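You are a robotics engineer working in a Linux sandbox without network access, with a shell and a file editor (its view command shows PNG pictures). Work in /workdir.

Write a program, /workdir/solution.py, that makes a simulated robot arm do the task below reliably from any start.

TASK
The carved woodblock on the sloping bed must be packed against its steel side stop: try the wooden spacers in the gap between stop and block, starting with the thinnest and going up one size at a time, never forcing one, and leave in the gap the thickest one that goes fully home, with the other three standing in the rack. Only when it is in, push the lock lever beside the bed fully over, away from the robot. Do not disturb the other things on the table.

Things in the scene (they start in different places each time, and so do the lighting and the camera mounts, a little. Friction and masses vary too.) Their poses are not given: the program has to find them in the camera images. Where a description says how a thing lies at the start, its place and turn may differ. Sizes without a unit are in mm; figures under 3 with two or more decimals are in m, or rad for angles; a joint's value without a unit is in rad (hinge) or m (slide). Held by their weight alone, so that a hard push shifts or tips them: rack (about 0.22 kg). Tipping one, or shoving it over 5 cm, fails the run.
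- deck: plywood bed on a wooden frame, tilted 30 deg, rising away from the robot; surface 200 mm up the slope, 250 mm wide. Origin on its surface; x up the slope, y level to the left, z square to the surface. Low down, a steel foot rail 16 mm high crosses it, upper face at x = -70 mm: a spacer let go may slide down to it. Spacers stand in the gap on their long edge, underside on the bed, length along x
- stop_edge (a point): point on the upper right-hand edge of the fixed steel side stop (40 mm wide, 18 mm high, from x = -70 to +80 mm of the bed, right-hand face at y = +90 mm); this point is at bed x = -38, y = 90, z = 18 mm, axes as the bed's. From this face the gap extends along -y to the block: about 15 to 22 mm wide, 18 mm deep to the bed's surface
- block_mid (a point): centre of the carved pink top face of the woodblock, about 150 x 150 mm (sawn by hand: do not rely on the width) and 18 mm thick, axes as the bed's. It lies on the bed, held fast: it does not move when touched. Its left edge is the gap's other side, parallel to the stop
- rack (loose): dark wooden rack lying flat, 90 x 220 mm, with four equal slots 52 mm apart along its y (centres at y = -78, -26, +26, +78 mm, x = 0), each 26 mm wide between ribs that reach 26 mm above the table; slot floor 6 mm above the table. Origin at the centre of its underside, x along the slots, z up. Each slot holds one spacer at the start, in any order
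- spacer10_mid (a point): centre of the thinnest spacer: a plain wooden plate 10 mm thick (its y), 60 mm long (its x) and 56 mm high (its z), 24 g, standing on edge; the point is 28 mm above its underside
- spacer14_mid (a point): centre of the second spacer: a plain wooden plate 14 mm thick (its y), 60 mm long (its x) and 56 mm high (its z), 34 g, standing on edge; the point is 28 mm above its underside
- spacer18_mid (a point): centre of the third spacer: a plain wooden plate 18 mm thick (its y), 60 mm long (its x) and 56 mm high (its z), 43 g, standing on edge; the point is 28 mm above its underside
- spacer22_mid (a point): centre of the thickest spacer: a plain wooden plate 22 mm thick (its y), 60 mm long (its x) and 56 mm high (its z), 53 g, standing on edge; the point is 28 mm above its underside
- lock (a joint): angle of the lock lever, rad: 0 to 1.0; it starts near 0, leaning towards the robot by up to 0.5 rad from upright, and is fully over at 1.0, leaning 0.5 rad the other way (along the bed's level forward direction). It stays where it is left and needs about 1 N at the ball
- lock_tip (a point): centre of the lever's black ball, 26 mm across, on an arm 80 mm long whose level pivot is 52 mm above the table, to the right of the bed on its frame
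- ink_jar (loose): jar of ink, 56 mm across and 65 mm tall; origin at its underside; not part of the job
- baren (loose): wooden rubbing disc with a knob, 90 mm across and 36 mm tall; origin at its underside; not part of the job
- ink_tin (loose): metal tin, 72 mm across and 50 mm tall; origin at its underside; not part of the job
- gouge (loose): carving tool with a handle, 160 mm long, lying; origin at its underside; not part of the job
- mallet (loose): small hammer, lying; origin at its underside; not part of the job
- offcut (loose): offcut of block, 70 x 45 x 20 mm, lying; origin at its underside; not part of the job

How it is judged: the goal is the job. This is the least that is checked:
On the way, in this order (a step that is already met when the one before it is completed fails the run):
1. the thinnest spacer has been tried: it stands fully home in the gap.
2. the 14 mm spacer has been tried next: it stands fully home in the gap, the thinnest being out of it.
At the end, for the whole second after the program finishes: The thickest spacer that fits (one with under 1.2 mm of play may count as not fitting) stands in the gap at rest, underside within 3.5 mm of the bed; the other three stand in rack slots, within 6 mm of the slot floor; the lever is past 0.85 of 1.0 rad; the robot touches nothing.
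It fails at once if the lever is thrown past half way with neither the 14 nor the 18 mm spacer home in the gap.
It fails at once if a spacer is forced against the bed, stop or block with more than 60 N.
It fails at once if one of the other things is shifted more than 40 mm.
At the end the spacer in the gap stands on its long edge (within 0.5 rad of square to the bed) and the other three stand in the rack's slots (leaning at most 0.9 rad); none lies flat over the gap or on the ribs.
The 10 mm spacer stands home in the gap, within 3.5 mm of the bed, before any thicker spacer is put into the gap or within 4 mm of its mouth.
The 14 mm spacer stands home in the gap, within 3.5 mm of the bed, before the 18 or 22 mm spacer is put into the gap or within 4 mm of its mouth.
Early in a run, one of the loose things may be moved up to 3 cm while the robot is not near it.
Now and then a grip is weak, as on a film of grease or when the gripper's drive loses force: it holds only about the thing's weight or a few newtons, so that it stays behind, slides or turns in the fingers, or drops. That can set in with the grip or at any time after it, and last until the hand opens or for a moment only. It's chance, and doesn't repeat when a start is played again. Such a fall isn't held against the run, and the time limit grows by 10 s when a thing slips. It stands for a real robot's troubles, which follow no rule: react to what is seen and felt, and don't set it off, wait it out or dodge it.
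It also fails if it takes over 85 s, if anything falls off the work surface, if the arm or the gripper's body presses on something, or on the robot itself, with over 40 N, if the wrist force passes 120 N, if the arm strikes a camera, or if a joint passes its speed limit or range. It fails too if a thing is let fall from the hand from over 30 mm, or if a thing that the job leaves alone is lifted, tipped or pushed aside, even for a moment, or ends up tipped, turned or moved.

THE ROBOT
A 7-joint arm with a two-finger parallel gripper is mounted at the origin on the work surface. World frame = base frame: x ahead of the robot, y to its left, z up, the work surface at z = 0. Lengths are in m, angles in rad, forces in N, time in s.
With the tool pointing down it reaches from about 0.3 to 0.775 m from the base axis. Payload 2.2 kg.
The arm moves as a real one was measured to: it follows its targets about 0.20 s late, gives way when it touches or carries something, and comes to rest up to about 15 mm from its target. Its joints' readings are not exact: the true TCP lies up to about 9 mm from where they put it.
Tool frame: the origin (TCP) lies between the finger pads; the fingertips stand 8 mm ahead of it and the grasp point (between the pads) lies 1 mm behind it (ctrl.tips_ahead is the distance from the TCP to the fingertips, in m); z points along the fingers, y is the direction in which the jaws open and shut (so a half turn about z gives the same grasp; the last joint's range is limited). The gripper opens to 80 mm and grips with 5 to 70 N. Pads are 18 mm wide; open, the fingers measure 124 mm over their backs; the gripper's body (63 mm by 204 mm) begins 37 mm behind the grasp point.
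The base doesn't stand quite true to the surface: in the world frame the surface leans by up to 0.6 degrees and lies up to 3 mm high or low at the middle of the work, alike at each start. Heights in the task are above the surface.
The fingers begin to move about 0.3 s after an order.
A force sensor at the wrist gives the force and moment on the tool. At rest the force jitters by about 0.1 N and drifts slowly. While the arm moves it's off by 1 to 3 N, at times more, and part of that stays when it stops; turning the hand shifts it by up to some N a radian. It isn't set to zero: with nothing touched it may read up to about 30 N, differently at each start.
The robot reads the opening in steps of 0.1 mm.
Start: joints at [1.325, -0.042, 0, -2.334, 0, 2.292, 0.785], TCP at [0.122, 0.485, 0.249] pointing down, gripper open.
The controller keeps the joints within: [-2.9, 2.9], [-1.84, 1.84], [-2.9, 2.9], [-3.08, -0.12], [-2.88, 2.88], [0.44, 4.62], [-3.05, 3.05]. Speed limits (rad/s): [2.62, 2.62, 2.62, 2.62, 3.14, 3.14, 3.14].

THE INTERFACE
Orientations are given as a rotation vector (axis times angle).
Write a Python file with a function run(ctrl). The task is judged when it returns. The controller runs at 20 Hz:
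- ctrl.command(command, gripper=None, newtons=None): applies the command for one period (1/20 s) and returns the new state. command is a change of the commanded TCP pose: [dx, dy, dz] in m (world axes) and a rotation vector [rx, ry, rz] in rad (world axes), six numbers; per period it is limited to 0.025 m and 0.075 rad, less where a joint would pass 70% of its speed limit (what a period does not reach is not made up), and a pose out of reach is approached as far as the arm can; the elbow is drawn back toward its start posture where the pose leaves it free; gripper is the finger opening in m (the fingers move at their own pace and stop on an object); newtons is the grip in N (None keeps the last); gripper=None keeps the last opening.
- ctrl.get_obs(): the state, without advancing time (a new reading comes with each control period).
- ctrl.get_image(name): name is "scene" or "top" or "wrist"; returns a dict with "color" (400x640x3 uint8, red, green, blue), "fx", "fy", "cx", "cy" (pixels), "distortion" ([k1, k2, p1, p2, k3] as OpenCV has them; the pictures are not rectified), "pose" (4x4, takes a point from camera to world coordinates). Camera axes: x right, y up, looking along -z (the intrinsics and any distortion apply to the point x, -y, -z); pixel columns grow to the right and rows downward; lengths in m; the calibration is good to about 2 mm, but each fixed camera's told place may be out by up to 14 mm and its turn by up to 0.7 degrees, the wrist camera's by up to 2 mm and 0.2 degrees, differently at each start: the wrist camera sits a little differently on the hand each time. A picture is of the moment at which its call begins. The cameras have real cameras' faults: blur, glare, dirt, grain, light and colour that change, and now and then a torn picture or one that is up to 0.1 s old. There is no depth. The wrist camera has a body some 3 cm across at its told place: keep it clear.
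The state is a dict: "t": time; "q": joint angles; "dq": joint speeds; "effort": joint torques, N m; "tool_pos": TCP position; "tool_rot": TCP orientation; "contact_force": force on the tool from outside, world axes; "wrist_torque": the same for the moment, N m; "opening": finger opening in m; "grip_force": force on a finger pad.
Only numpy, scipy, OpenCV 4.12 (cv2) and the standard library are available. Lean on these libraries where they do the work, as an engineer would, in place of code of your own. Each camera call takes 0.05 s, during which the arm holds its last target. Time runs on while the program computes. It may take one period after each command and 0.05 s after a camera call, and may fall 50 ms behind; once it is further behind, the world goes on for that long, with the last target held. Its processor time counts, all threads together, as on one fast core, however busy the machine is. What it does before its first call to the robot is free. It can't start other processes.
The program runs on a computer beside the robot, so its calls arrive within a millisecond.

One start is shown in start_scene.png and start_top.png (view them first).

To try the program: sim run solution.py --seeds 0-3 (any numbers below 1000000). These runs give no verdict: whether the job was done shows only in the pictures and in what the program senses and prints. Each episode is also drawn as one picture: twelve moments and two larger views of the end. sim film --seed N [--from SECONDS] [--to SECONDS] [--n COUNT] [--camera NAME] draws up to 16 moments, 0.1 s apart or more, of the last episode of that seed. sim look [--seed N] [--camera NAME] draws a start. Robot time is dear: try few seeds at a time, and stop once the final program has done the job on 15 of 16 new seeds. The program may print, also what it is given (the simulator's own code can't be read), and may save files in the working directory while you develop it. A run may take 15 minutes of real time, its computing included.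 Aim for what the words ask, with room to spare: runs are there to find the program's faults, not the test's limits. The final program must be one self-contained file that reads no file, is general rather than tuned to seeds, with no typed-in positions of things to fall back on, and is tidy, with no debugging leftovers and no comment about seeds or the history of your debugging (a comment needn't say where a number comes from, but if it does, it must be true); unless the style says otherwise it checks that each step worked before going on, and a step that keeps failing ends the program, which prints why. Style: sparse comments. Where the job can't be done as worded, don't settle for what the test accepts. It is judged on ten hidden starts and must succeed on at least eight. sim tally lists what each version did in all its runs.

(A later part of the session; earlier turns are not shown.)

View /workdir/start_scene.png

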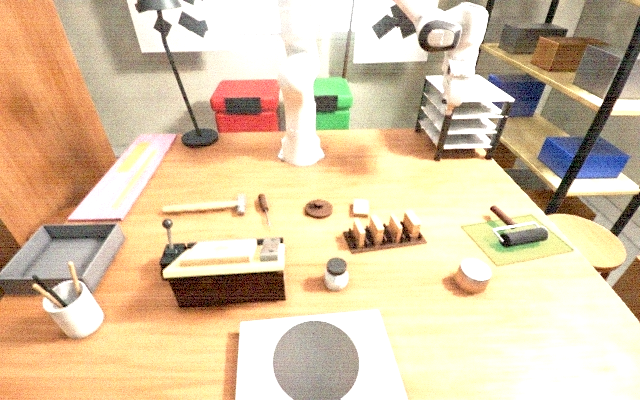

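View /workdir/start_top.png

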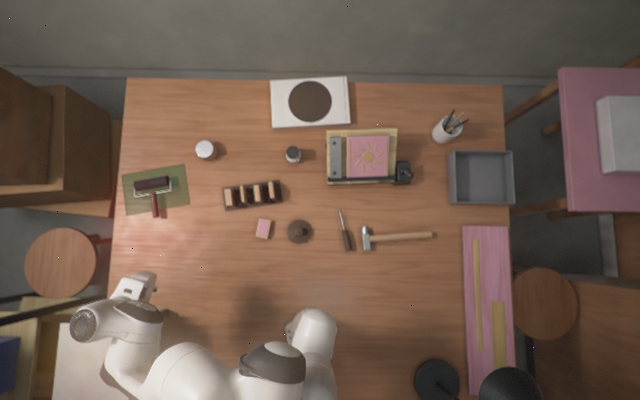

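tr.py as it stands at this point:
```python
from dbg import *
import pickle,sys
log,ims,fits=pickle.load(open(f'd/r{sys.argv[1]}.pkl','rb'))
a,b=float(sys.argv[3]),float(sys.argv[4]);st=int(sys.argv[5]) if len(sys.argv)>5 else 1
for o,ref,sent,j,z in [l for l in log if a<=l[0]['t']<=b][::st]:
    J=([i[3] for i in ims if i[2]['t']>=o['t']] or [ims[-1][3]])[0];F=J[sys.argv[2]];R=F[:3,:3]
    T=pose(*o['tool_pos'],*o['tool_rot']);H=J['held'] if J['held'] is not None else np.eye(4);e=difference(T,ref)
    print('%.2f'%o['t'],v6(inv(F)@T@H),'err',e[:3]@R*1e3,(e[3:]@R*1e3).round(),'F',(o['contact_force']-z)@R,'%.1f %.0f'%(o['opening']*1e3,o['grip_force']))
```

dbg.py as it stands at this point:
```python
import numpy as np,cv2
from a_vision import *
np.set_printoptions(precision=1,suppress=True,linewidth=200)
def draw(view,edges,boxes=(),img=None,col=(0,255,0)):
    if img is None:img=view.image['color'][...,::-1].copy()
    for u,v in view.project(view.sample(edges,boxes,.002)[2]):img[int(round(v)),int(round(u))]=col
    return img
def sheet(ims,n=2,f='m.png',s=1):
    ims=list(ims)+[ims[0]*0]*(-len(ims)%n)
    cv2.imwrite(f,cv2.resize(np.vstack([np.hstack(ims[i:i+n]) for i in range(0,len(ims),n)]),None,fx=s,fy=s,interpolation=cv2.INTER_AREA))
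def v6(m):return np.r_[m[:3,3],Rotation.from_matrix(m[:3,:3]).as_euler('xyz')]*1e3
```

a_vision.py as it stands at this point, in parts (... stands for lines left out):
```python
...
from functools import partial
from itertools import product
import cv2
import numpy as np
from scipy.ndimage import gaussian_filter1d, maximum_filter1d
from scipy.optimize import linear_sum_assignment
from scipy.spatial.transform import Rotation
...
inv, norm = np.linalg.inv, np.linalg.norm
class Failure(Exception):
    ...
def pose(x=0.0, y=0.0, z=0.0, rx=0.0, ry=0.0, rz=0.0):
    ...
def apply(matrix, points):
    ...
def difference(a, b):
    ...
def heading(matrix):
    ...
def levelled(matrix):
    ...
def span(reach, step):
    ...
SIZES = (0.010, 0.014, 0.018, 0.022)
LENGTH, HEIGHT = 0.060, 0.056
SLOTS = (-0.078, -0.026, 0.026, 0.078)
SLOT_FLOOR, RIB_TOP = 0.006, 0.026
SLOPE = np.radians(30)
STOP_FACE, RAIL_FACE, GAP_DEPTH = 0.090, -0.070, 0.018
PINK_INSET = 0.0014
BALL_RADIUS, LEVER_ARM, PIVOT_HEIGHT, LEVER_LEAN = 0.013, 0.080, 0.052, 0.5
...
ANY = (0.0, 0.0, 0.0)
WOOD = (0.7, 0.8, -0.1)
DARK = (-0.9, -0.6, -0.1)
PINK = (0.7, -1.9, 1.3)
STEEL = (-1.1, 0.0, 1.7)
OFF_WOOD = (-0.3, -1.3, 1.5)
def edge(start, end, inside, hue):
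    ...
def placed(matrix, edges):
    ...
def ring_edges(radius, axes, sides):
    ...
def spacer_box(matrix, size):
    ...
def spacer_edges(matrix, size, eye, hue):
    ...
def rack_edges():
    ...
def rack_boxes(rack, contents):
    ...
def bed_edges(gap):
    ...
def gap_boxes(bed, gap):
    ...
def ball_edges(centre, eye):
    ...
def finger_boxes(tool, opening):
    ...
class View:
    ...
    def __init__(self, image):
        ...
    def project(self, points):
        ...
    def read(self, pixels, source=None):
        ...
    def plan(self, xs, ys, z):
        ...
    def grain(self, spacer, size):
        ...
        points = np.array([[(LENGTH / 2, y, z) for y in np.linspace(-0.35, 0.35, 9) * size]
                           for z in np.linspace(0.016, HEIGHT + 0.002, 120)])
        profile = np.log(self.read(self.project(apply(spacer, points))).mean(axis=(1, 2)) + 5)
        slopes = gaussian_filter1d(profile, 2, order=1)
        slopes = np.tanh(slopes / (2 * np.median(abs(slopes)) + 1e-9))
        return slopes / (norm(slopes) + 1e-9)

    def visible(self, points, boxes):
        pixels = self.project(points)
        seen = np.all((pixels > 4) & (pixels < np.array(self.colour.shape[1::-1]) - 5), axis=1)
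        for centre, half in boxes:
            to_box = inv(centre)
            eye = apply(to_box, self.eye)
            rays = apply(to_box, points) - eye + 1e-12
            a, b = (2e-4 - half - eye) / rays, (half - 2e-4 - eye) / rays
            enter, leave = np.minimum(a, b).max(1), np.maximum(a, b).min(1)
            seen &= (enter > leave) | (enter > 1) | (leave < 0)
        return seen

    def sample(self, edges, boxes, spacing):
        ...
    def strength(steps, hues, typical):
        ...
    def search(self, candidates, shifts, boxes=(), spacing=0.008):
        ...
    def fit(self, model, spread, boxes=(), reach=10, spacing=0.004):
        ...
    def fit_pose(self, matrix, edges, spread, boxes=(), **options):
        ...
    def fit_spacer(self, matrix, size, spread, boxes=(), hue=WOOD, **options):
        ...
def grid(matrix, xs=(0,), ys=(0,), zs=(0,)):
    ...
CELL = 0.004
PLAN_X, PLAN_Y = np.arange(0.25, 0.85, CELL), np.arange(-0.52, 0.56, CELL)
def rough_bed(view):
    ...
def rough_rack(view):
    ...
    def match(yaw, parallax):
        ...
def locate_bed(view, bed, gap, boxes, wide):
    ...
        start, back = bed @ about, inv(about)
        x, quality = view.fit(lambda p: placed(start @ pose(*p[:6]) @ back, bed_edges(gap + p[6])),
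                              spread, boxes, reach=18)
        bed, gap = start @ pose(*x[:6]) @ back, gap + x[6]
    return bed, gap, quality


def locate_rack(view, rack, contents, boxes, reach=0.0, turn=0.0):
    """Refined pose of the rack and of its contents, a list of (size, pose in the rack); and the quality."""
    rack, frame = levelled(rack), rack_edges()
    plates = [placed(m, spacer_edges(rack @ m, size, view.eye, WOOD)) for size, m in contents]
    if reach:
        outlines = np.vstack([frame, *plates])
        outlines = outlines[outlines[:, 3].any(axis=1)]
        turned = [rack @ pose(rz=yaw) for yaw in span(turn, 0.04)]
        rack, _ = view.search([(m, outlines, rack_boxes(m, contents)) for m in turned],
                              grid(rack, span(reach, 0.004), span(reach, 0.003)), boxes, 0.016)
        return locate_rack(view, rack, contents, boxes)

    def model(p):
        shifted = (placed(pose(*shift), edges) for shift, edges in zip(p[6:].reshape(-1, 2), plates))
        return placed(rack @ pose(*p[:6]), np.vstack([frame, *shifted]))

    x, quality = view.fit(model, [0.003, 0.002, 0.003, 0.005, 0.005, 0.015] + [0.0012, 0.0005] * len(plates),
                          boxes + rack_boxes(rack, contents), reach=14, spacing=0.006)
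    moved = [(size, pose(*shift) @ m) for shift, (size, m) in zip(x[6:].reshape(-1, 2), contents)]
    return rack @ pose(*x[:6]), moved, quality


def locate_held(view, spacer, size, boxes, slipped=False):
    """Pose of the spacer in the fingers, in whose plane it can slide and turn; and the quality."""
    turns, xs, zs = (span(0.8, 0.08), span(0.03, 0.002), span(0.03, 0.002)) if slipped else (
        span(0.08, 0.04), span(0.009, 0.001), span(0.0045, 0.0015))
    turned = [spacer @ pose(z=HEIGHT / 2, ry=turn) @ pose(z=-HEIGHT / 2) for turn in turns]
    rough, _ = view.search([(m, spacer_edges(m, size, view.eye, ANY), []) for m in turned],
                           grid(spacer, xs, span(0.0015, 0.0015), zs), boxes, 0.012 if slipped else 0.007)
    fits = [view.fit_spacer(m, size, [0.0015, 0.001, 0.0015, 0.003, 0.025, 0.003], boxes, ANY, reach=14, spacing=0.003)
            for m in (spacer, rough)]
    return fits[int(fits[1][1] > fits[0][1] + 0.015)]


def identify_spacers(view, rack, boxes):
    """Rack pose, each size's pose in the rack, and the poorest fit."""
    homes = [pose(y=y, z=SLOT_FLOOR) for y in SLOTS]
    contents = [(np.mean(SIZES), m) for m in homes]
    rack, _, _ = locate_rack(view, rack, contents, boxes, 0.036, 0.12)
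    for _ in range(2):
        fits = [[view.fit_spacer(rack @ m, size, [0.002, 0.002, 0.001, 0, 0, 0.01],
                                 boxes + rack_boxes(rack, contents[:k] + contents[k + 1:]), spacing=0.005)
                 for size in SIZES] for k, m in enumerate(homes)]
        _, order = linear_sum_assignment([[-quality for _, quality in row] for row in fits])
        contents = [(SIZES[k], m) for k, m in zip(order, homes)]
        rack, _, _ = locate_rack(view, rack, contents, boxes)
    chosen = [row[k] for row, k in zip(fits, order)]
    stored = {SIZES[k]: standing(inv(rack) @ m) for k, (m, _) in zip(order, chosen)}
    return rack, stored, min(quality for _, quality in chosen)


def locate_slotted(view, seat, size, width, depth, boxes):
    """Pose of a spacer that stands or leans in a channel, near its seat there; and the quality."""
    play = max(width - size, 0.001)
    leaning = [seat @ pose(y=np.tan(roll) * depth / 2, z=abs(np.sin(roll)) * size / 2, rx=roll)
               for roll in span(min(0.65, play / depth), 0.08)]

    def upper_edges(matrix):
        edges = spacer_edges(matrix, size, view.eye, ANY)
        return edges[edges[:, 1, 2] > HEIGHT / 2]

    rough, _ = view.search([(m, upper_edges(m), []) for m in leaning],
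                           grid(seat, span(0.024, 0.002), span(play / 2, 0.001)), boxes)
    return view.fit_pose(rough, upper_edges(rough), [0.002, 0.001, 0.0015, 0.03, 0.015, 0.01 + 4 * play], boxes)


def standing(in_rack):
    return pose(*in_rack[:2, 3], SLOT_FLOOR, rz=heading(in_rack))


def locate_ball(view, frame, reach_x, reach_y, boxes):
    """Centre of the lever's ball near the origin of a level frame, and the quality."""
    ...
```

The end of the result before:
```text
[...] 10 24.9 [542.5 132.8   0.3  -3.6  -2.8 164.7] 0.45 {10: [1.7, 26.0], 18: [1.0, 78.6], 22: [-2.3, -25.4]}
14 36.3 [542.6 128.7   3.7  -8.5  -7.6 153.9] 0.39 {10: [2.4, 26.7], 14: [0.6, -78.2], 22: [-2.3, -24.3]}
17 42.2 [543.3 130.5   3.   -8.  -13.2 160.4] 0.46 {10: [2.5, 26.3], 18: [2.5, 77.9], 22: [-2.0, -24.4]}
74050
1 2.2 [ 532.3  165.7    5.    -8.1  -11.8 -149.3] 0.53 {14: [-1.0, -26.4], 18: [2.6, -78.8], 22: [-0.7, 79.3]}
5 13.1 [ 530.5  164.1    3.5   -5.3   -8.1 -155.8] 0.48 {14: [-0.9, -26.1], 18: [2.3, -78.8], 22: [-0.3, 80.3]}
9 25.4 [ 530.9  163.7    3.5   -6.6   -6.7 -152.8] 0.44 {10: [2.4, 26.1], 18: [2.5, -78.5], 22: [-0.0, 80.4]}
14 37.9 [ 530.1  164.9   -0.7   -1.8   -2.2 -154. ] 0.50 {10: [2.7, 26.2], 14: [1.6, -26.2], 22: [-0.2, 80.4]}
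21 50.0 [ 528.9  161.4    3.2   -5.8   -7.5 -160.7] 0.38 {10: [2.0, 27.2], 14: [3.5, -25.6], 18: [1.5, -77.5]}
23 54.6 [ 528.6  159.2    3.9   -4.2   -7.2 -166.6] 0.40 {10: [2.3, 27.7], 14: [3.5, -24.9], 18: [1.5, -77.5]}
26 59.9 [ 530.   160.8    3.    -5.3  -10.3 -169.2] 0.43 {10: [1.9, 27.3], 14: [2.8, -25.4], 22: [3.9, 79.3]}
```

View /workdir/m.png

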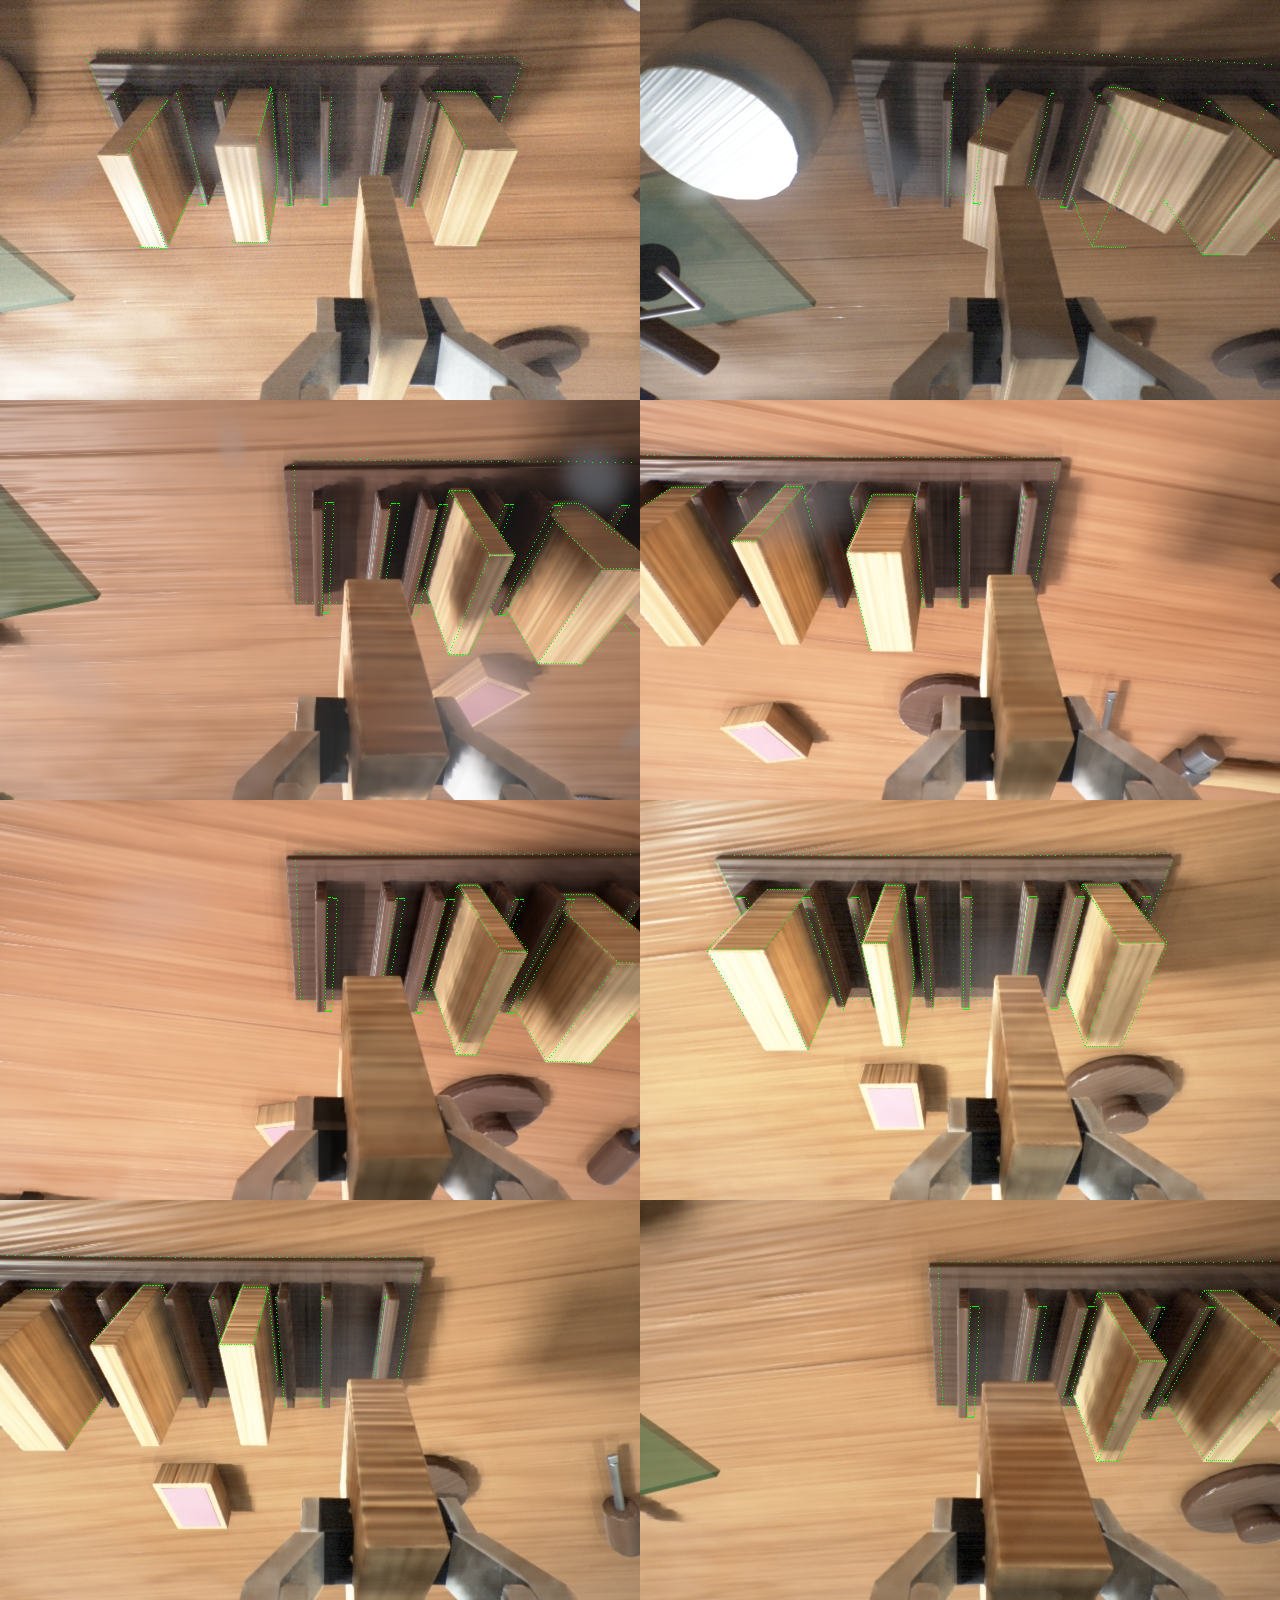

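```bash
cd /workdir; python3 tr.py 85033 rack 14.8 18.6 2; sim film --seed 6 --from 15.1 --to 18.4 --n 12 --camera wrist; cat > t6.py <<'E'
from dbg import *
import pickle
out=[]
for f,k in [('22325',1),('22325',17),('74050',1),('07537',1)]:
  log,ims,fits=pickle.load(open(f'd/r{f}.pkl','rb'));v=View(ims[k][1]);R=ims[k+1][3]['rack'];print(apply(inv(R),v.eye)*1e3)
  for z in (.006,.026):
    x,y=np.meshgrid(np.arange(.06,-.06,-1/3000),np.arange(.12,-.12,-1/3000),indexing='ij')
    im=(255*(v.read(v.project(apply(R,np.stack([x,y,x*0+z],-1))),v.image['color'])[...,::-1]/255)**.7).astype(np.uint8).copy()
    for e in rack_edges():
      if abs(e[0,2]-z)<.01:
        for s in np.linspace(0,1,12):p=e[0]*s+e[1]*(1-s);im[round((.06-p[0])*3000),round((.12-p[1])*3000)]=(0,255,0)
    out.append(im)
sheet(out)
E
python3 t6.py; ls -t pics | head -1; cp pics/$(ls -t pics | head -1) m2.png
```

View /workdir/m.png

View /workdir/m2.png

```text
14.82 [  0.4 -25.9   6.3  -0.3  -2.   -0. ] err [0.4 0.1 1.7] [-0. -2. -0.] F [-0.4  0.1  2.1] 9.7 40
14.93 [  0.4 -25.9   6.2  -0.4  -1.9  -0. ] err [0.3 0.1 3.3] [-0. -2. -0.] F [-1.2 -0.2  5.4] 9.7 40
15.07 [  6.8 -25.4   8.4   0.3  35.5   0.1] err [0.6 0.2 0.2] [ 1. -2. -0.] F [-0.1  0.1  1.9] 9.7 40
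15.18 [  6.8 -25.4   8.4   0.3  35.4   0.1] err [0.6 0.2 0.2] [ 1. -2. -0.] F [-0.1  0.1  1.2] 9.7 40
15.28 [  6.8 -25.4   8.4   0.3  35.4   0.1] err [0.6 0.2 0.2] [ 1. -2. -0.] F [-0.1  0.3  1.3] 9.7 40
15.38 [  6.8 -25.3   8.4   0.3  35.4   0.2] err [0.6 0.3 0.2] [ 1. -2. -0.] F [0.1 0.4 1. ] 15.9 0
15.47 [  6.8 -25.3   8.4   0.3  35.4   0.2] err [0.6 0.3 0.2] [ 1. -2.  0.] F [0.1 0.3 0.9] 22.8 0
15.57 [  6.4 -25.4   8.4  -0.2  36.8   0.4] err [0.2 0.2 0. ] [ 0. -0.  0.] F [-0.1  0.5  0.5] 23.9 0
15.68 [  7.  -25.1  11.3   0.9  35.3   0.2] err [ 0.8  0.5 -1.2] [ 1. -2. -0.] F [ 0.6  0.5 -0.8] 24.0 0
15.78 [  7.7 -24.4  22.5   4.3  36.   -1.7] err [ 1.5  1.1 -1.2] [ 5. -1. -2.] F [ 0.7 -0.7  0.4] 26.2 0
15.88 [  7.5 -25.6  37.2   1.3  37.8  -0.3] err [ 1.3  0.1 -0. ] [ 2.  1. -1.] F [ 0.4 -0.4  0.8] 31.2 0
15.97 [  6.4 -25.9  45.5  -0.8  36.4  -0.1] err [ 0.1 -0.2 -0.3] [-0. -1. -0.] F [-0.1  0.3  2. ] 31.9 0
16.07 [  4.  -23.   46.5  -3.4  40.2   2.5] err [-1.7 -0.3 -1.2] [-3.  4.  2.] F [-1.1 -0.4  1.3] 32.0 0
16.18 [  3.1 -12.8  47.   -3.1  36.    3.9] err [-1.7  0.1 -0.8] [-3.  3.  4.] F [-0.2 -1.9  0.6] 32.0 0
16.27 [ 2.1  5.2 49.  -2.5 25.7  4.3] err [-1.1  1.   1.1] [-2. -1.  4.] F [ 1.  -1.8 -0.3] 32.0 0
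16.38 [ 0.2 27.5 49.8 -1.5 15.1  4.8] err [-1.   1.3  1.8] [-1. -4.  5.] F [0.2 0.2 0.6] 32.0 0
16.48 [-2.3 48.7 49.6 -1.1  9.6  2.4] err [-1.2  0.4  1.5] [-1. -1.  2.] F [0.7 1.3 0.7] 32.0 0
16.57 [-3.3 64.6 48.9 -0.9  4.2 -0.1] err [-0.4 -1.1  0.7] [-1. -1. -0.] F [1.3 1.6 0.2] 32.0 0
16.68 [-3.3 74.  47.8  0.5  0.4 -1.8] err [ 0.6 -1.8 -0.6] [ 1. -1. -2.] F [0.6 1.7 0.9] 32.0 0
16.77 [-4.3 76.5 45.2 -1.9  3.3 -2.6] err [ 0.1 -2.5 -1.3] [-2.  3. -3.] F [0.6 0.5 1.3] 32.0 0
16.88 [-5.3 76.7 37.1 -2.6  5.4 -3.4] err [-0.8 -2.5 -0.8] [-3.  5. -3.] F [0.6 1.9 2.6] 32.0 0
16.98 [-5.8 77.8 23.7 -1.5  5.  -2.5] err [-1.3 -1.5 -0.3] [-2.  5. -2.] F [-1.  -0.7  1. ] 32.0 0
17.07 [-4.8 78.9 11.9 -0.7  0.1 -0.4] err [-0.5 -0.4 -0.1] [-1.  0. -0.] F [-0.9  0.1  0.5] 32.0 0
17.18 [-3.8 79.9  7.3  0.6 -2.2 -1.1] err [0.5 0.6 0.6] [ 1. -2. -1.] F [-0.   0.7 -0.1] 32.0 0
17.27 [-3.6 80.   7.2  0.7 -2.4 -1.1] err [0.6 0.6 0.8] [ 1. -2. -1.] F [-0.1  0.9  0.8] 32.0 0
17.38 [-4.2 79.7  6.5  0.1 -0.9 -0.7] err [0.  0.4 0.1] [ 0. -1. -1.] F [-0.3  0.9  0.7] 32.0 0
17.48 [-4.6 79.5  6.  -0.3 -0.  -0.2] err [-0.3  0.2 -0.3] [-0.  0. -0.] F [-0.   0.5  0.4] 32.0 0
17.57 [-4.6 79.5  6.  -0.3 -0.  -0.2] err [-0.3  0.2 -0.3] [-0.  0. -0.] F [0.3 0.3 0.6] 32.0 0
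17.68 [-4.6 79.5  6.  -0.2 -0.  -0.1] err [-0.3  0.2 -0.3] [-0.  0. -0.] F [-0.2  0.3  0.4] 25.8 0
17.77 [-4.6 79.5  6.  -0.2 -0.  -0. ] err [-0.3  0.2 -0.3] [-0.  0. -0.] F [0.2 0.6 0.7] 16.3 0
17.88 [-4.6 79.5  6.  -0.2 -0.  -0. ] err [-0.3  0.2 -0.3] [-0.  0. -0.] F [0.2 0.6 0.2] 13.8 40
17.98 [-4.6 79.5  6.  -0.2 -0.  -0. ] err [-0.3  0.2 -0.3] [-0.  0. -0.] F [-0.   0.4  0.1] 13.8 40
18.07 [-4.3 79.6  7.   0.  -0.3  0.1] err [-0.1  0.2 -0.9] [ 0. -0.  0.] F [ 0.1  0.1 -0.7] 13.8 40
18.18 [-2.8 80.1 15.7  1.7 -3.6  0.6] err [ 1.3  0.7 -1.8] [ 2. -4.  1.] F [ 0.6 -1.5 -1.6] 13.8 40
18.27 [-2.1 81.  36.1  3.  -3.  -0.2] err [ 2.1  1.6 -0.9] [ 3. -3. -0.] F [ 0.6  0.1 -1. ] 13.8 40
18.38 [-1.7 79.6 61.   2.7 -5.6  0.3] err [2.6 1.9 0.1] [ 3. -3.  0.] F [-0.2  1.5  0.7] 13.8 40
18.48 [ -2.7  71.4  79.4   2.2 -11.   -1.1] err [ 2.4  1.7 -1.3] [ 2.  3. -2.] F [0.5 3.1 2.3] 13.8 40
18.57 [ -4.7  53.7  87.8  -2.8 -19.   -1. ] err [ 2.4  1.9 -3.5] [-3. 19. -3.] F [0.8 1.4 0.7] 13.8 40
picture: /workdir/pics/part_0_6.png
[ 75.7   0.3 234.8]
[102.6  15.3 182.3]
[ 58.9   0.3 233.7]
[ 61.3  21.  229.6]
part_0_6.png
```

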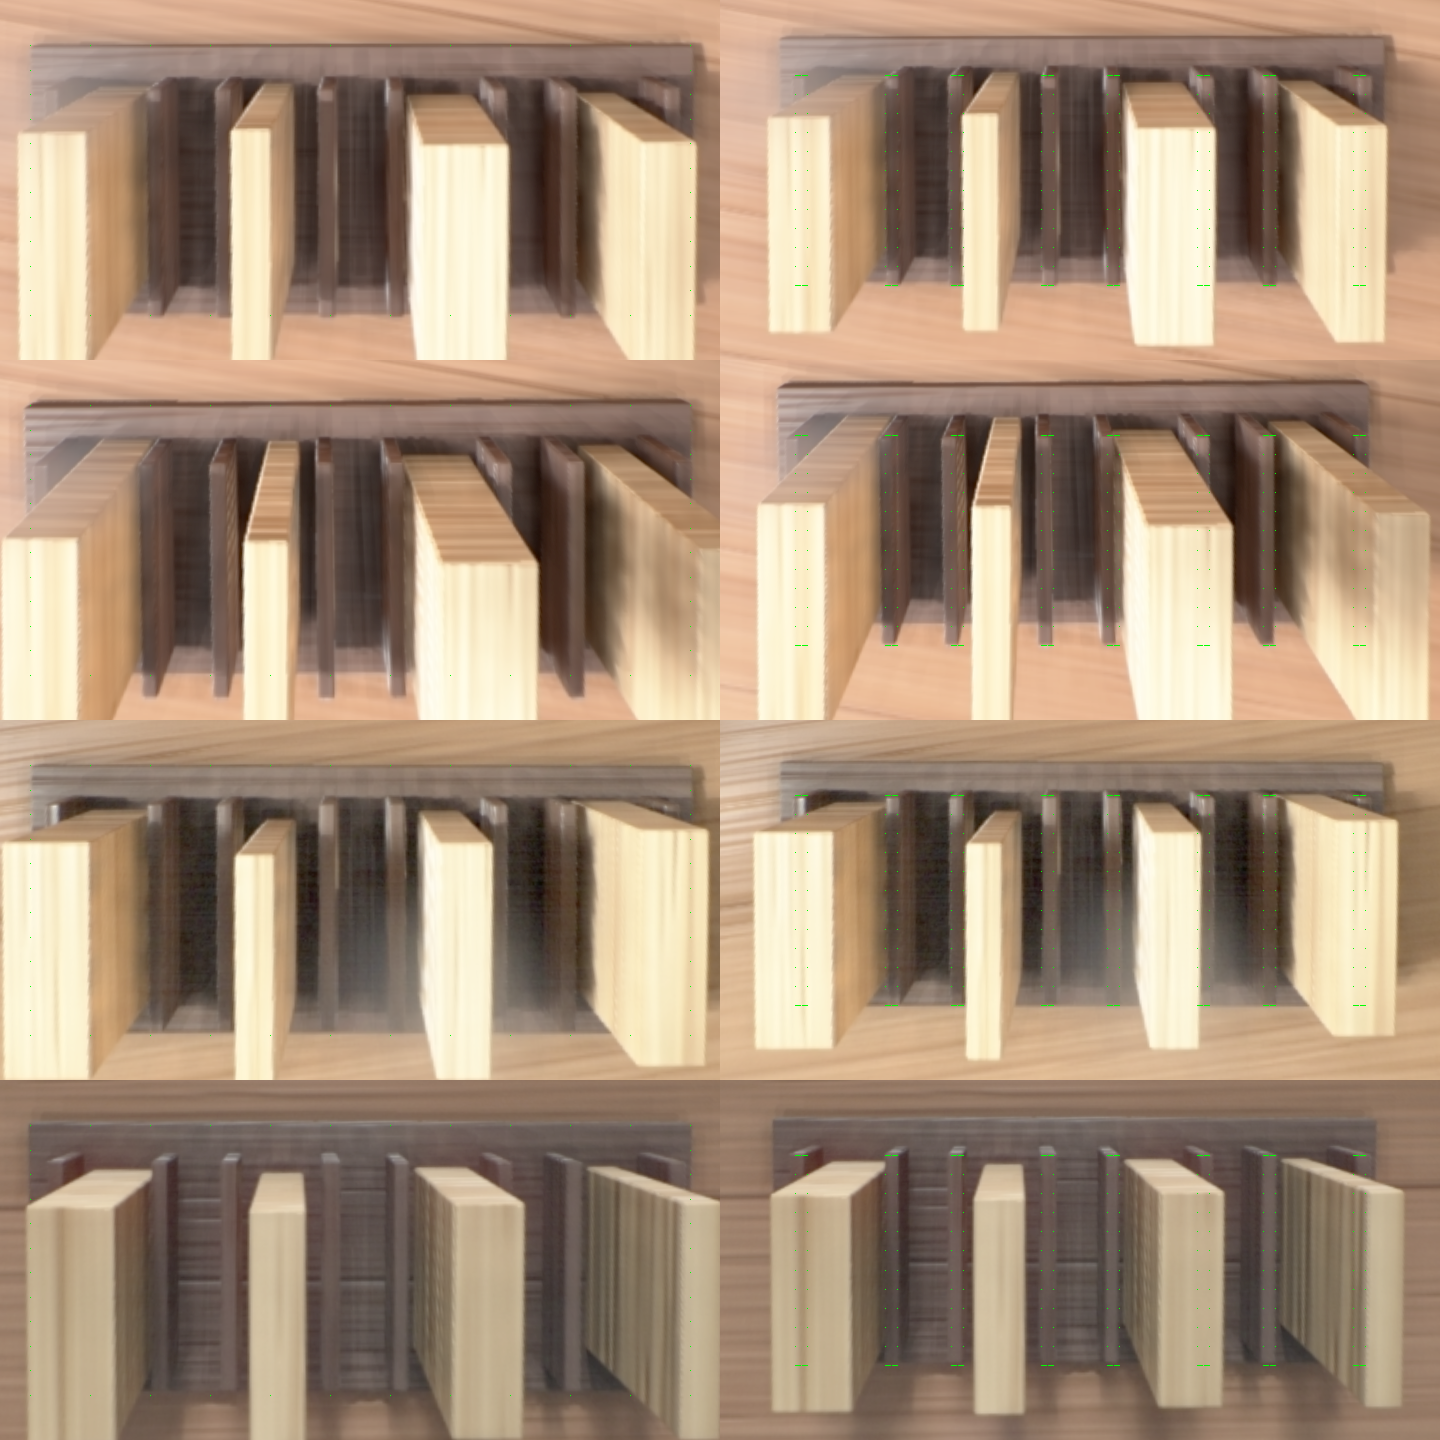

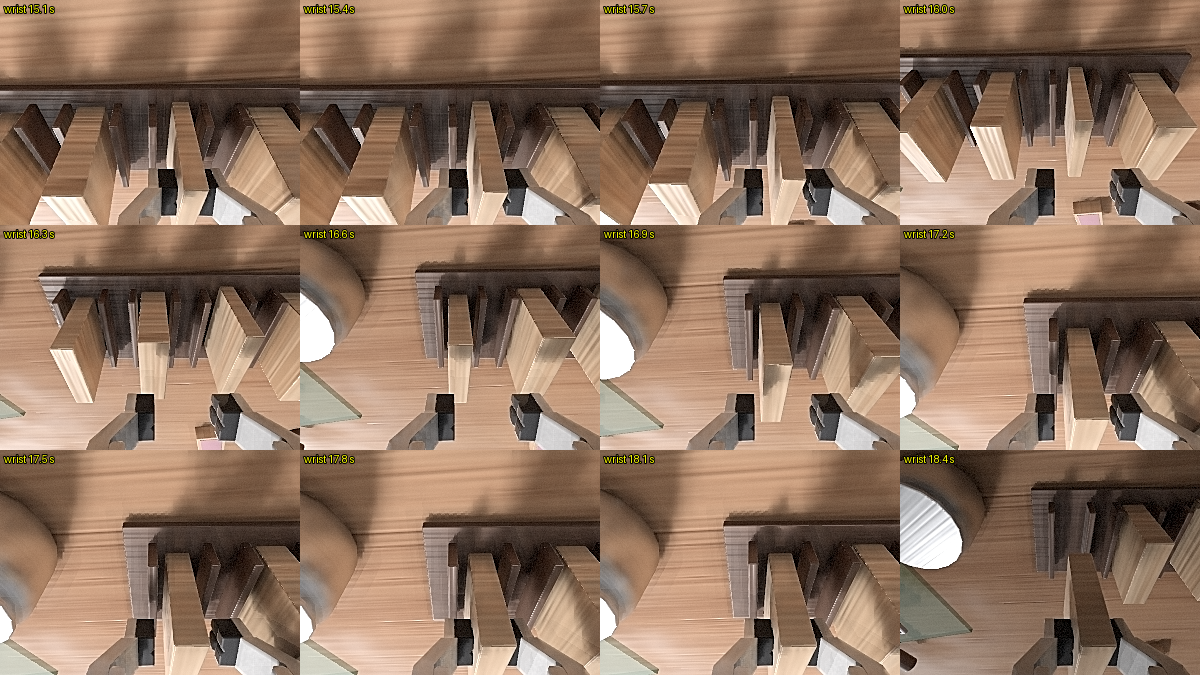

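```bash
cd /workdir; python3 - <<'E'
s=open('a_vision.py').read()
a=s.index('def locate_rack');b=s.index('def locate_held')
s=s[:a]+'''def sweep_rack(view, rack, contents, boxes):
    """The rack's pose to a few mm, by matching dark wood, light spacers and the table around them."""
    x, y = (a.ravel() for a in np.meshgrid(span(0.05, 0.0125), span(0.138, 0.006)))
    points = np.c_[x, y, np.full_like(x, SLOT_FLOOR)]
    shades = np.where((abs(x) < 0.045) & (abs(y) < 0.11), -1.0, 0.2)
    for size, matrix in contents:
        top = apply(matrix, grid(np.eye(4), span(0.024, 0.008), span(size / 3, size / 3), [HEIGHT]))
        points, shades = np.vstack([points, top]), np.r_[shades, np.full(len(top), 0.7)]
    seen = view.visible(apply(rack, points), [spacer_box(rack @ m, size) for size, m in contents], margin=-80)
    points, shades = points[seen], shades[seen, None]
    light = np.log(cv2.blur(np.maximum(view.colour[..., 0] - 0.5 * view.colour[..., 2], 0), (5, 5)) + 15)
    clear = np.pad(np.ones((light.shape[0] - 2, light.shape[1] - 2), np.float32), 1)
    for centre, half in boxes:
        corners = view.project(apply(centre, half * np.array(list(product((-1, 1), repeat=3)))))
        cv2.fillConvexPoly(clear, cv2.convexHull(corners.astype(np.int32)), 0)
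    layers, shifts, found = np.dstack([light, clear]), grid(rack, span(0.036, 0.004), span(0.042, 0.003)), []
    for yaw in span(0.25, 0.05):
        turned = rack @ pose(rz=yaw)
        values, weights = np.moveaxis(view.read(view.project(apply(turned, points)[:, None] + shifts), layers), 2, 0)
        weights = weights / (weights.sum(0) + 1e-6)
        a, b = values - (weights * values).sum(0), shades - (weights * shades).sum(0)
        match = (weights * a * b).sum(0) / np.sqrt((weights * a * a).sum(0) * (weights * b * b).sum(0) + 1e-9)
        found.append((match.max(), pose(*shifts[match.argmax()]) @ turned))
    return max(found, key=lambda item: item[0])[1]


def locate_rack(view, rack, contents, boxes, height_spread):
    """Refined pose of the rack and of its contents, a list of (size, pose in the rack); and the quality."""
    rack, frame = levelled(rack), rack_edges()
    plates = [placed(m, spacer_edges(rack @ m, size, view.eye, WOOD)) for size, m in contents]

    def model(p):
        shifted = (placed(pose(*shift), edges) for shift, edges in zip(p[6:].reshape(-1, 2), plates))
        return placed(rack @ pose(*p[:6]), np.vstack([frame, *shifted]))

    spread = [0.002, 0.0015, height_spread, 0.004, 0.004, 0.015] + [0.0015, 0.0007] * len(plates)
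    x, quality = view.fit(model, spread, boxes + rack_boxes(rack, contents), reach=14, spacing=0.006)
    moved = [(size, pose(*shift) @ m) for shift, (size, m) in zip(x[6:].reshape(-1, 2), contents)]
    return rack @ pose(*x[:6]), moved, quality


def track_rack(view, rack, contents, boxes):
    """As locate_rack, for a rack of known height that may have been moved."""
    starts = (rack, sweep_rack(view, levelled(rack), contents, boxes))
    if norm((starts[1] - rack)[:2, 3]) > 0.008:
        starts = [starts[1] @ pose(y=y) for y in span(0.002, 0.002)]
    return max((locate_rack(view, m, contents, boxes, 0.0002) for m in starts), key=lambda fit: fit[2])


'''+s[b:]
s=s.replace("def visible(self, points, boxes):","def visible(self, points, boxes, margin=5):").replace("(pixels > 4) & (pixels < np.array(self.colour.shape[1::-1]) - 5)","(pixels > margin) & (pixels < np.array(self.colour.shape[1::-1]) - margin)")
s=s.replace("rack, _, _ = locate_rack(view, rack, contents, boxes, 0.036, 0.12)","rack, _, _ = locate_rack(view, sweep_rack(view, rack, contents, boxes), contents, boxes, 0.004)").replace("locate_rack(view, rack, contents, boxes)\n    chosen","locate_rack(view, rack, contents, boxes, 0.003)\n    chosen")
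a=s.index('def locate_slotted');b=s.index('def standing')
s=s[:a]+'''def locate_slotted(view, seat, size, width, depth, boxes, reach=0.024):
    """Pose of a spacer that stands or leans in a channel, within reach of its seat there; and the quality."""
    def upper_edges(matrix):
        edges = spacer_edges(matrix, size, view.eye, ANY)
        return edges[edges[:, 1, 2] > HEIGHT / 2]

    def best_of(poses, ys):
        rough, _ = view.search([(m, upper_edges(m), []) for m in poses], grid(seat, span(reach, 0.002), ys), boxes)
        return view.fit_pose(rough, upper_edges(rough), [0.0015, 0.001, 0.001, 0.02, 0.015, 0.01 + 2 * play], boxes)

    play, leaning = max(width - size, 0.001), []
    for lean, side in product(np.arange(0.2, 0.9, 0.07), (-1, 1)):
        foot = width / 2 - depth * np.tan(lean)
        if foot - size * np.cos(lean) > -width / 2 - 0.002:
            leaning.append(seat @ pose(y=side * foot, rx=-side * lean) @ pose(y=-side * size / 2))
    upright = best_of([seat], span(play / 2, 0.001))
    tilted = best_of(leaning, span(0.001, 0.001)) if leaning else upright
    return tilted if tilted[1] > upright[1] + 0.05 else upright


'''+s[b:]
open('a_vision.py','w').write(s)
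E
cat > t7.py <<'E'
from dbg import *
import pickle,glob,time
out=[]
for f in sorted(glob.glob('d/r*.pkl')):
    log,ims,fits=pickle.load(open(f,'rb'));print(f)
    for k,(n,i,o,J) in enumerate(ims[:-1]):
        F=[x for x in fits if x[0]==k and len(x[3])>=12]
        if not F:continue
        v=View(i);T=pose(*o['tool_pos'],*o['tool_rot']);b=finger_boxes(T,o['opening']);t=time.process_time()
        if o['grip_force']>1:b.append(spacer_box(T@ims[k+1][3]['held'],o['opening']+.003))
        if k==1:R,c,q=identify_spacers(v,rough_rack(View(ims[0][1])),b);c=list(c.items());S=dict(c)
        else:R,c,q=track_rack(v,R,[(s,pose(m[0,3],min(SLOTS,key=lambda y:abs(y-m[1,3])),.006)) for s,m in J['stored'].items()],b)
        L=[]
        for s,m in sorted(c,key=lambda x:x[0]):
            seat=R@pose(m[0,3],min(SLOTS,key=lambda y:abs(y-m[1,3])),.006)
            p,qq=locate_slotted(v,seat,s,.026,.02,b+rack_boxes(R,[x for x in c if x[0]!=s]),.008);w=v6(inv(R)@p);L.append('%d:(%.0f %.0f r%.0f %.2f)'%(s*1e3+.1,w[0],w[1],w[3],qq))
        print('  ',k,v6(R),'%.2f %.2f'%(q,time.process_time()-t),*L)
E
OMP_NUM_THREADS=1 python3 t7.py
```

```text
d/r02745.pkl
   1 [551.1 215.8   5.5  -4.   -7.3 197. ] 0.57 0.61 10:(0 78 r-1 0.64) 14:(-4 -28 r-12 0.59) 18:(2 27 r-3 0.66) 22:(-4 -80 r-8 0.62)
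   5 [550.1 214.6   5.5  -5.5  -3.6 196.5] 0.34 0.28 14:(-4 -29 r-13 0.40) 18:(3 26 r-11 0.44) 22:(-0 -81 r-346 0.10)
   11 [551.3 215.8   5.5  -5.9  -7.7 198.9] 0.45 0.29 10:(3 77 r-5 0.62) 18:(2 28 r-2 0.64) 22:(-5 -79 r-1 0.52)
   16 [553.4 214.2   5.6  -2.9  -1.9 191.2] 0.31 0.30 10:(1 78 r-14 0.63) 14:(0 -29 r-16 0.43) 22:(-6 -79 r-11 0.45)
   20 [552.4 211.4   5.2  -1.6  -4.8 193.5] 0.41 0.30 10:(4 76 r-22 0.63) 14:(2 -27 r-14 0.65) 18:(2 25 r-20 0.66)
   23 [551.7 212.1   4.9  -8.4  -7.6 196.9] 0.39 0.30 10:(3 78 r-11 0.64) 14:(4 -28 r-14 0.54) 18:(1 25 r-5 0.65)
d/r07537.pkl
   1 [413.4 324.5   4.7   0.6  -7.1 -23.7] 0.63 0.54 10:(1 -80 r-5 0.66) 14:(-2 26 r3 0.78) 18:(0 -27 r-1 0.72) 22:(-0 78 r5 0.71)
   4 [415.1 321.3   4.4   1.6  -8.8 -28.1] 0.52 0.28 14:(-1 26 r-13 0.65) 18:(0 -26 r-7 0.75) 22:(-0 77 r-11 0.69)
   5 [414.6 322.3   4.2  -6.3  -8.  -21.4] 0.52 0.35 10:(4 -79 r-6 0.62) 14:(-2 26 r-5 0.74) 18:(-0 -27 r-0 0.68) 22:(-2 78 r6 0.70)
   7 [414.4 322.6   4.1  -2.7  -8.5 -28. ] 0.53 0.35 10:(5 -79 r-9 0.61) 18:(1 -26 r2 0.72) 22:(-1 78 r-1 0.69)
   8 [414.6 321.9   3.9  -1.7 -10.2 -30. ] 0.57 0.32 10:(5 -79 r-11 0.64) 14:(5 26 r-1 0.68) 18:(0 -27 r-3 0.69) 22:(-2 78 r-1 0.69)
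d/r11956.pkl
   1 [ 460.1  240.4    5.6   -2.9  -11.7 -136.1] 0.52 0.53 10:(1 28 r4 0.63) 14:(1 -80 r-4 0.66) 18:(-0 79 r-7 0.59) 22:(-0 -26 r-13 0.71)
   5 [ 459.3  238.1    5.3   -3.2   -9.8 -138.9] 0.49 0.32 14:(2 -78 r6 0.56) 18:(-0 80 r-5 0.68) 22:(-1 -26 r-2 0.56)
   10 [ 459.7  237.6    5.2    0.5   -7.  -141. ] 0.46 0.32 10:(3 25 r-11 0.62) 18:(2 77 r-28 0.61) 22:(-0 -26 r-15 0.67)
   14 [ 459.8  239.1    5.1   -3.2   -6.6 -130.7] 0.46 0.19 10:(2 24 r-8 0.57) 14:(1 -78 r0 0.00) 22:(-1 -26 r-0 0.55)
   16 [ 459.1  237.3    4.8   -0.8  -10.5 -151. ] 0.48 0.27 10:(3 27 r10 0.69) 14:(4 -77 r-2 0.55) 22:(-1 -26 r-5 0.61)
d/r22325.pkl
   1 [544.  133.    3.7  -8.4  -7.8 168. ] 0.45 0.54 10:(2 28 r-1 0.64) 14:(-1 -78 r-10 0.59) 18:(1 78 r-7 0.50) 22:(-1 -26 r-20 0.65)
   5 [543.  131.6   3.7  -6.7  -7.3 164. ] 0.47 0.25 14:(-1 -78 r-18 0.51) 18:(1 78 r-12 0.62) 22:(-2 -26 r-16 0.55)
   10 [544.4 131.5   3.5  -4.8  -7.1 164.3] 0.41 0.25 10:(2 25 r-8 0.57) 18:(1 76 r-31 0.54) 22:(-3 -25 r-17 0.68)
   14 [542.1 132.4   3.7  -3.6  -6.2 159.7] 0.46 0.18 10:(3 23 r-21 0.54) 14:(1 -78 r-0 0.00) 22:(-1 -27 r-21 0.55)
   17 [543.4 131.4   3.7  -7.8 -10.6 160.5] 0.46 0.24 10:(3 25 r-5 0.67) 14:(1 -80 r-11 0.50) 22:(-2 -26 r-8 0.60)
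d/r34511.pkl
   1 [ 493.3  299.2    3.6    0.2  -10.2 -133.2] 0.49 0.47 10:(-2 -27 r-13 0.61) 14:(2 -79 r-6 0.62) 18:(2 27 r10 0.65) 22:(2 78 r-5 0.57)
   6 [ 494.1  297.5    3.4   -1.3   -4.6 -132.1] 0.40 0.28 14:(1 -78 r-4 0.50) 18:(1 26 r-5 0.62) 22:(1 78 r-5 0.56)
   10 [ 492.6  296.9    3.3   -1.6   -7.8 -132.2] 0.42 0.27 10:(3 -26 r-7 0.60) 18:(3 27 r-10 0.62) 22:(3 77 r-12 0.57)
   15 [ 493.3  297.9    3.2   -1.9   -6.1 -129. ] 0.41 0.31 10:(2 -27 r-10 0.48) 14:(2 -78 r-3 0.48) 22:(1 78 r-7 0.58)
   21 [ 491.5  298.3    3.1   -4.    -5.2 -129. ] 0.43 0.25 10:(3 -27 r-1 0.44) 14:(-5 -86 r-688 0.18) 18:(3 24 r-8 0.50)
   24 [ 491.4  298.1    3.1   -4.6   -8.  -133.7] 0.45 0.24 10:(3 -27 r-4 0.49) 14:(4 -78 r-6 0.53) 18:(3 25 r-6 0.54)
d/r49344.pkl
   1 [ 586.4  140.2    3.3   -2.2   -8.5 -195.3] 0.63 0.54 10:(-1 79 r3 0.68) 14:(-3 -28 r-2 0.70) 18:(-4 -79 r-8 0.64) 22:(2 26 r1 0.75)
   5 [ 583.7  138.3    3.5   -5.    -7.4 -197.1] 0.44 0.22 14:(-3 -28 r-8 0.47) 18:(2 -79 r-194 0.32) 22:(2 26 r-12 0.55)
   9 [ 585.3  137.2    3.4   -7.5  -11.3 -193.5] 0.50 0.29 10:(3 78 r-6 0.67) 18:(-5 -77 r-1 0.51) 22:(2 28 r-2 0.73)
   14 [ 585.6  137.     3.2   -5.9   -9.1 -189.8] 0.54 0.26 10:(4 77 r-14 0.67) 14:(1 -25 r-8 0.73) 22:(3 28 r-10 0.74)
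   18 [ 584.5  138.1    3.2   -5.5   -8.7 -195.7] 0.46 0.24 10:(2 78 r-4 0.71) 14:(2 -27 r-2 0.56) 18:(3 -79 r-6 0.46)
   21 [ 585.3  137.8    3.1   -8.7  -11.8 -193.1] 0.49 0.24 10:(3 78 r-2 0.68) 14:(4 -26 r-11 0.66) 18:(2 -80 r-5 0.56)
d/r56409.pkl
   1 [522.1 163.8   5.   -5.  -10.3 162.9] 0.50 0.51 10:(2 -79 r-17 0.61) 14:(-1 27 r-5 0.63) 18:(2 79 r-16 0.54) 22:(-1 -27 r-26 0.68)
   5 [523.7 162.4   4.7  -7.6  -7.8 162.2] 0.40 0.23 14:(-1 26 r-19 0.64) 18:(1 78 r-27 0.54) 22:(-4 -26 r-16 0.63)
   9 [522.1 162.5   4.9  -7.1  -9.9 157.5] 0.46 0.22 10:(4 -80 r-11 0.49) 18:(1 80 r-12 0.59) 22:(-3 -27 r-11 0.57)
   14 [529.1 165.2   5.1  -2.3   0.2 155.2] 0.37 0.20 10:(12 -79 r-405 0.40) 14:(-5 22 r-21 0.52) 22:(-10 -28 r-12 0.58)
   18 [522.8 162.7   4.9  -8.4  -3.9 152.8] 0.42 0.23 10:(3 -81 r-16 0.52) 14:(1 25 r-7 0.67) 18:(4 78 r-13 0.56)
   21 [521.9 162.6   4.9  -8.   -6.8 154.9] 0.42 0.25 10:(4 -80 r-10 0.50) 14:(3 24 r-16 0.63) 18:(4 78 r-12 0.58)
d/r66638.pkl
   1 [485.1 229.9   4.9  -3.7 -11.4 -45.8] 0.45 0.57 10:(1 26 r-4 0.59) 14:(-4 -79 r-14 0.61) 18:(-1 79 r-9 0.53) 22:(-2 -27 r-24 0.64)
   5 [485.7 228.4   4.9  -5.7  -9.2 -46.2] 0.43 0.31 14:(-5 -78 r-4 0.52) 18:(-2 79 r-9 0.60) 22:(-4 -27 r-6 0.53)
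   10 [487.4 227.4   4.7  -2.1  -4.5 -46.8] 0.38 0.31 10:(3 25 r-12 0.58) 18:(-1 77 r-21 0.48) 22:(-5 -26 r-12 0.65)
   14 [484.7 229.    4.8  -4.7  -6.5 -51.9] 0.45 0.25 10:(3 24 r-17 0.54) 14:(-3 -82 r-550 0.10) 22:(-3 -27 r-9 0.55)
   17 [486.1 228.4   4.8  -4.8  -7.1 -54. ] 0.43 0.35 10:(2 26 r-7 0.62) 14:(3 -80 r-11 0.53) 22:(-4 -27 r-13 0.59)
d/r74050.pkl
   1 [ 532.1  165.5    4.5   -6.1  -10.8 -148.1] 0.55 0.62 10:(-3 27 r-2 0.62) 14:(-1 -26 r-5 0.62) 18:(3 -79 r-15 0.59) 22:(-0 80 r0 0.58)
   5 [ 530.9  164.2    4.4   -4.6   -9.1 -155.1] 0.48 0.29 14:(-1 -26 r-13 0.57) 18:(3 -79 r0 0.49) 22:(-1 80 r-9 0.62)
   9 [ 533.5  163.3    4.4   -5.6   -5.  -151.7] 0.40 0.26 10:(0 26 r-6 0.62) 18:(0 -79 r-10 0.48) 22:(-3 80 r-7 0.56)
   14 [ 531.6  164.2    4.3   -1.4   -1.5 -153.8] 0.47 0.24 10:(3 25 r-10 0.59) 14:(3 -27 r-10 0.68) 22:(1 77 r-22 0.59)
   21 [ 530.   164.9    4.4   -3.5   -6.3 -157. ] 0.46 0.29 10:(3 24 r-16 0.54) 14:(4 -27 r-10 0.52) 18:(2 -78 r0 0.00)
   23 [ 531.2  162.7    4.6   -3.    -4.  -167.6] 0.41 0.27 10:(1 24 r-17 0.55) 14:(2 -28 r-10 0.51) 18:(-4 -82 r-480 0.25)
   26 [ 530.6  161.9    4.4   -7.2  -10.4 -167.2] 0.45 0.29 10:(3 26 r-4 0.62) 14:(3 -27 r-9 0.61) 18:(2 -79 r-3 0.49)
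d/r85033.pkl
   1 [614.6 238.6   9.   -4.4 -11.5 -60.4] 0.43 0.51 10:(1 -28 r-8 0.63) 14:(-4 80 r-5 0.56) 18:(1 27 r-4 0.55) 22:(-0 -79 r-6 0.63)
   5 [617.9 237.4   9.   -2.9  -2.  -59.9] 0.42 0.26 14:(-5 79 r-13 0.57) 18:(-2 27 r-11 0.50) 22:(-3 -79 r-10 0.58)
   10 [625.2 277.7   9.1   1.    0.2 -85.7] 0.22 0.27 10:(4 -17 r762 0.44) 18:(-0 22 r12 0.29) 22:(3 -78 r-184 0.34)
   12 [636.5 271.4   9.   -1.9   0.    1.3] 0.23 0.30 10:(3 -21 r4 0.27) 18:(4 30 r-10 0.28) 22:(-5 -76 r-1 0.30)
   14 [ 630.2  293.1    9.    -1.3   -0.6 -172.5] 0.23 0.32 10:(-0 -21 r750 0.61) 18:(-6 24 r17 0.39) 22:(-1 -82 r12 0.52)
d/r90913.pkl
   1 [ 407.8  312.5    3.5    0.4   -9.6 -187.5] 0.39 0.63 10:(-3 -25 r12 0.66) 14:(-2 27 r1 0.52) 18:(0 79 r-8 0.45) 22:(-3 -78 r-14 0.61)
   4 [ 408.2  310.3    3.4   -4.5   -9.8 -186.2] 0.42 0.34 14:(-2 27 r-4 0.60) 18:(0 78 r-9 0.54) 22:(-3 -78 r-6 0.46)
   5 [ 407.5  310.8    3.3   -2.7  -11.8 -189.6] 0.48 0.35 10:(3 -28 r-11 0.61) 14:(-2 27 r-3 0.69) 18:(-0 78 r-6 0.54) 22:(-2 -78 r-12 0.43)
   7 [ 407.9  311.2    3.2   -3.1   -6.6 -189.2] 0.38 0.33 10:(3 -28 r-7 0.55) 18:(-1 78 r-5 0.57) 22:(-3 -78 r-11 0.40)
   8 [ 406.9  310.9    3.1   -1.1  -10.1 -192.6] 0.44 0.34 10:(4 -28 r-9 0.51) 14:(3 24 r-10 0.57) 18:(0 79 r12 0.67) 22:(-2 -78 r-14 0.36)
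   10 [ 406.7  311.7    3.1   -1.2   -8.8 -189.6] 0.40 0.30 10:(4 -28 r-7 0.45) 14:(2 24 r-9 0.60) 22:(-2 -78 r-10 0.34)
   11 [ 407.8  310.     3.    -0.1   -7.9 -191.4] 0.41 0.35 10:(3 -26 r-5 0.71) 14:(3 26 r-3 0.53) 18:(3 79 r-10 0.47) 22:(-2 -78 r-9 0.56)
   13 [ 408.   309.9    3.    -1.1  -10.1 -189.7] 0.42 0.33 10:(3 -26 r-5 0.71) 14:(3 26 r-3 0.56) 18:(3 79 r-9 0.55)
   14 [ 407.2  310.9    2.9   -0.5   -9.8 -188. ] 0.45 0.34 10:(3 -28 r-10 0.52) 14:(2 24 r-10 0.57) 18:(3 79 r0 0.70) 22:(3 -79 r-18 0.34)
```

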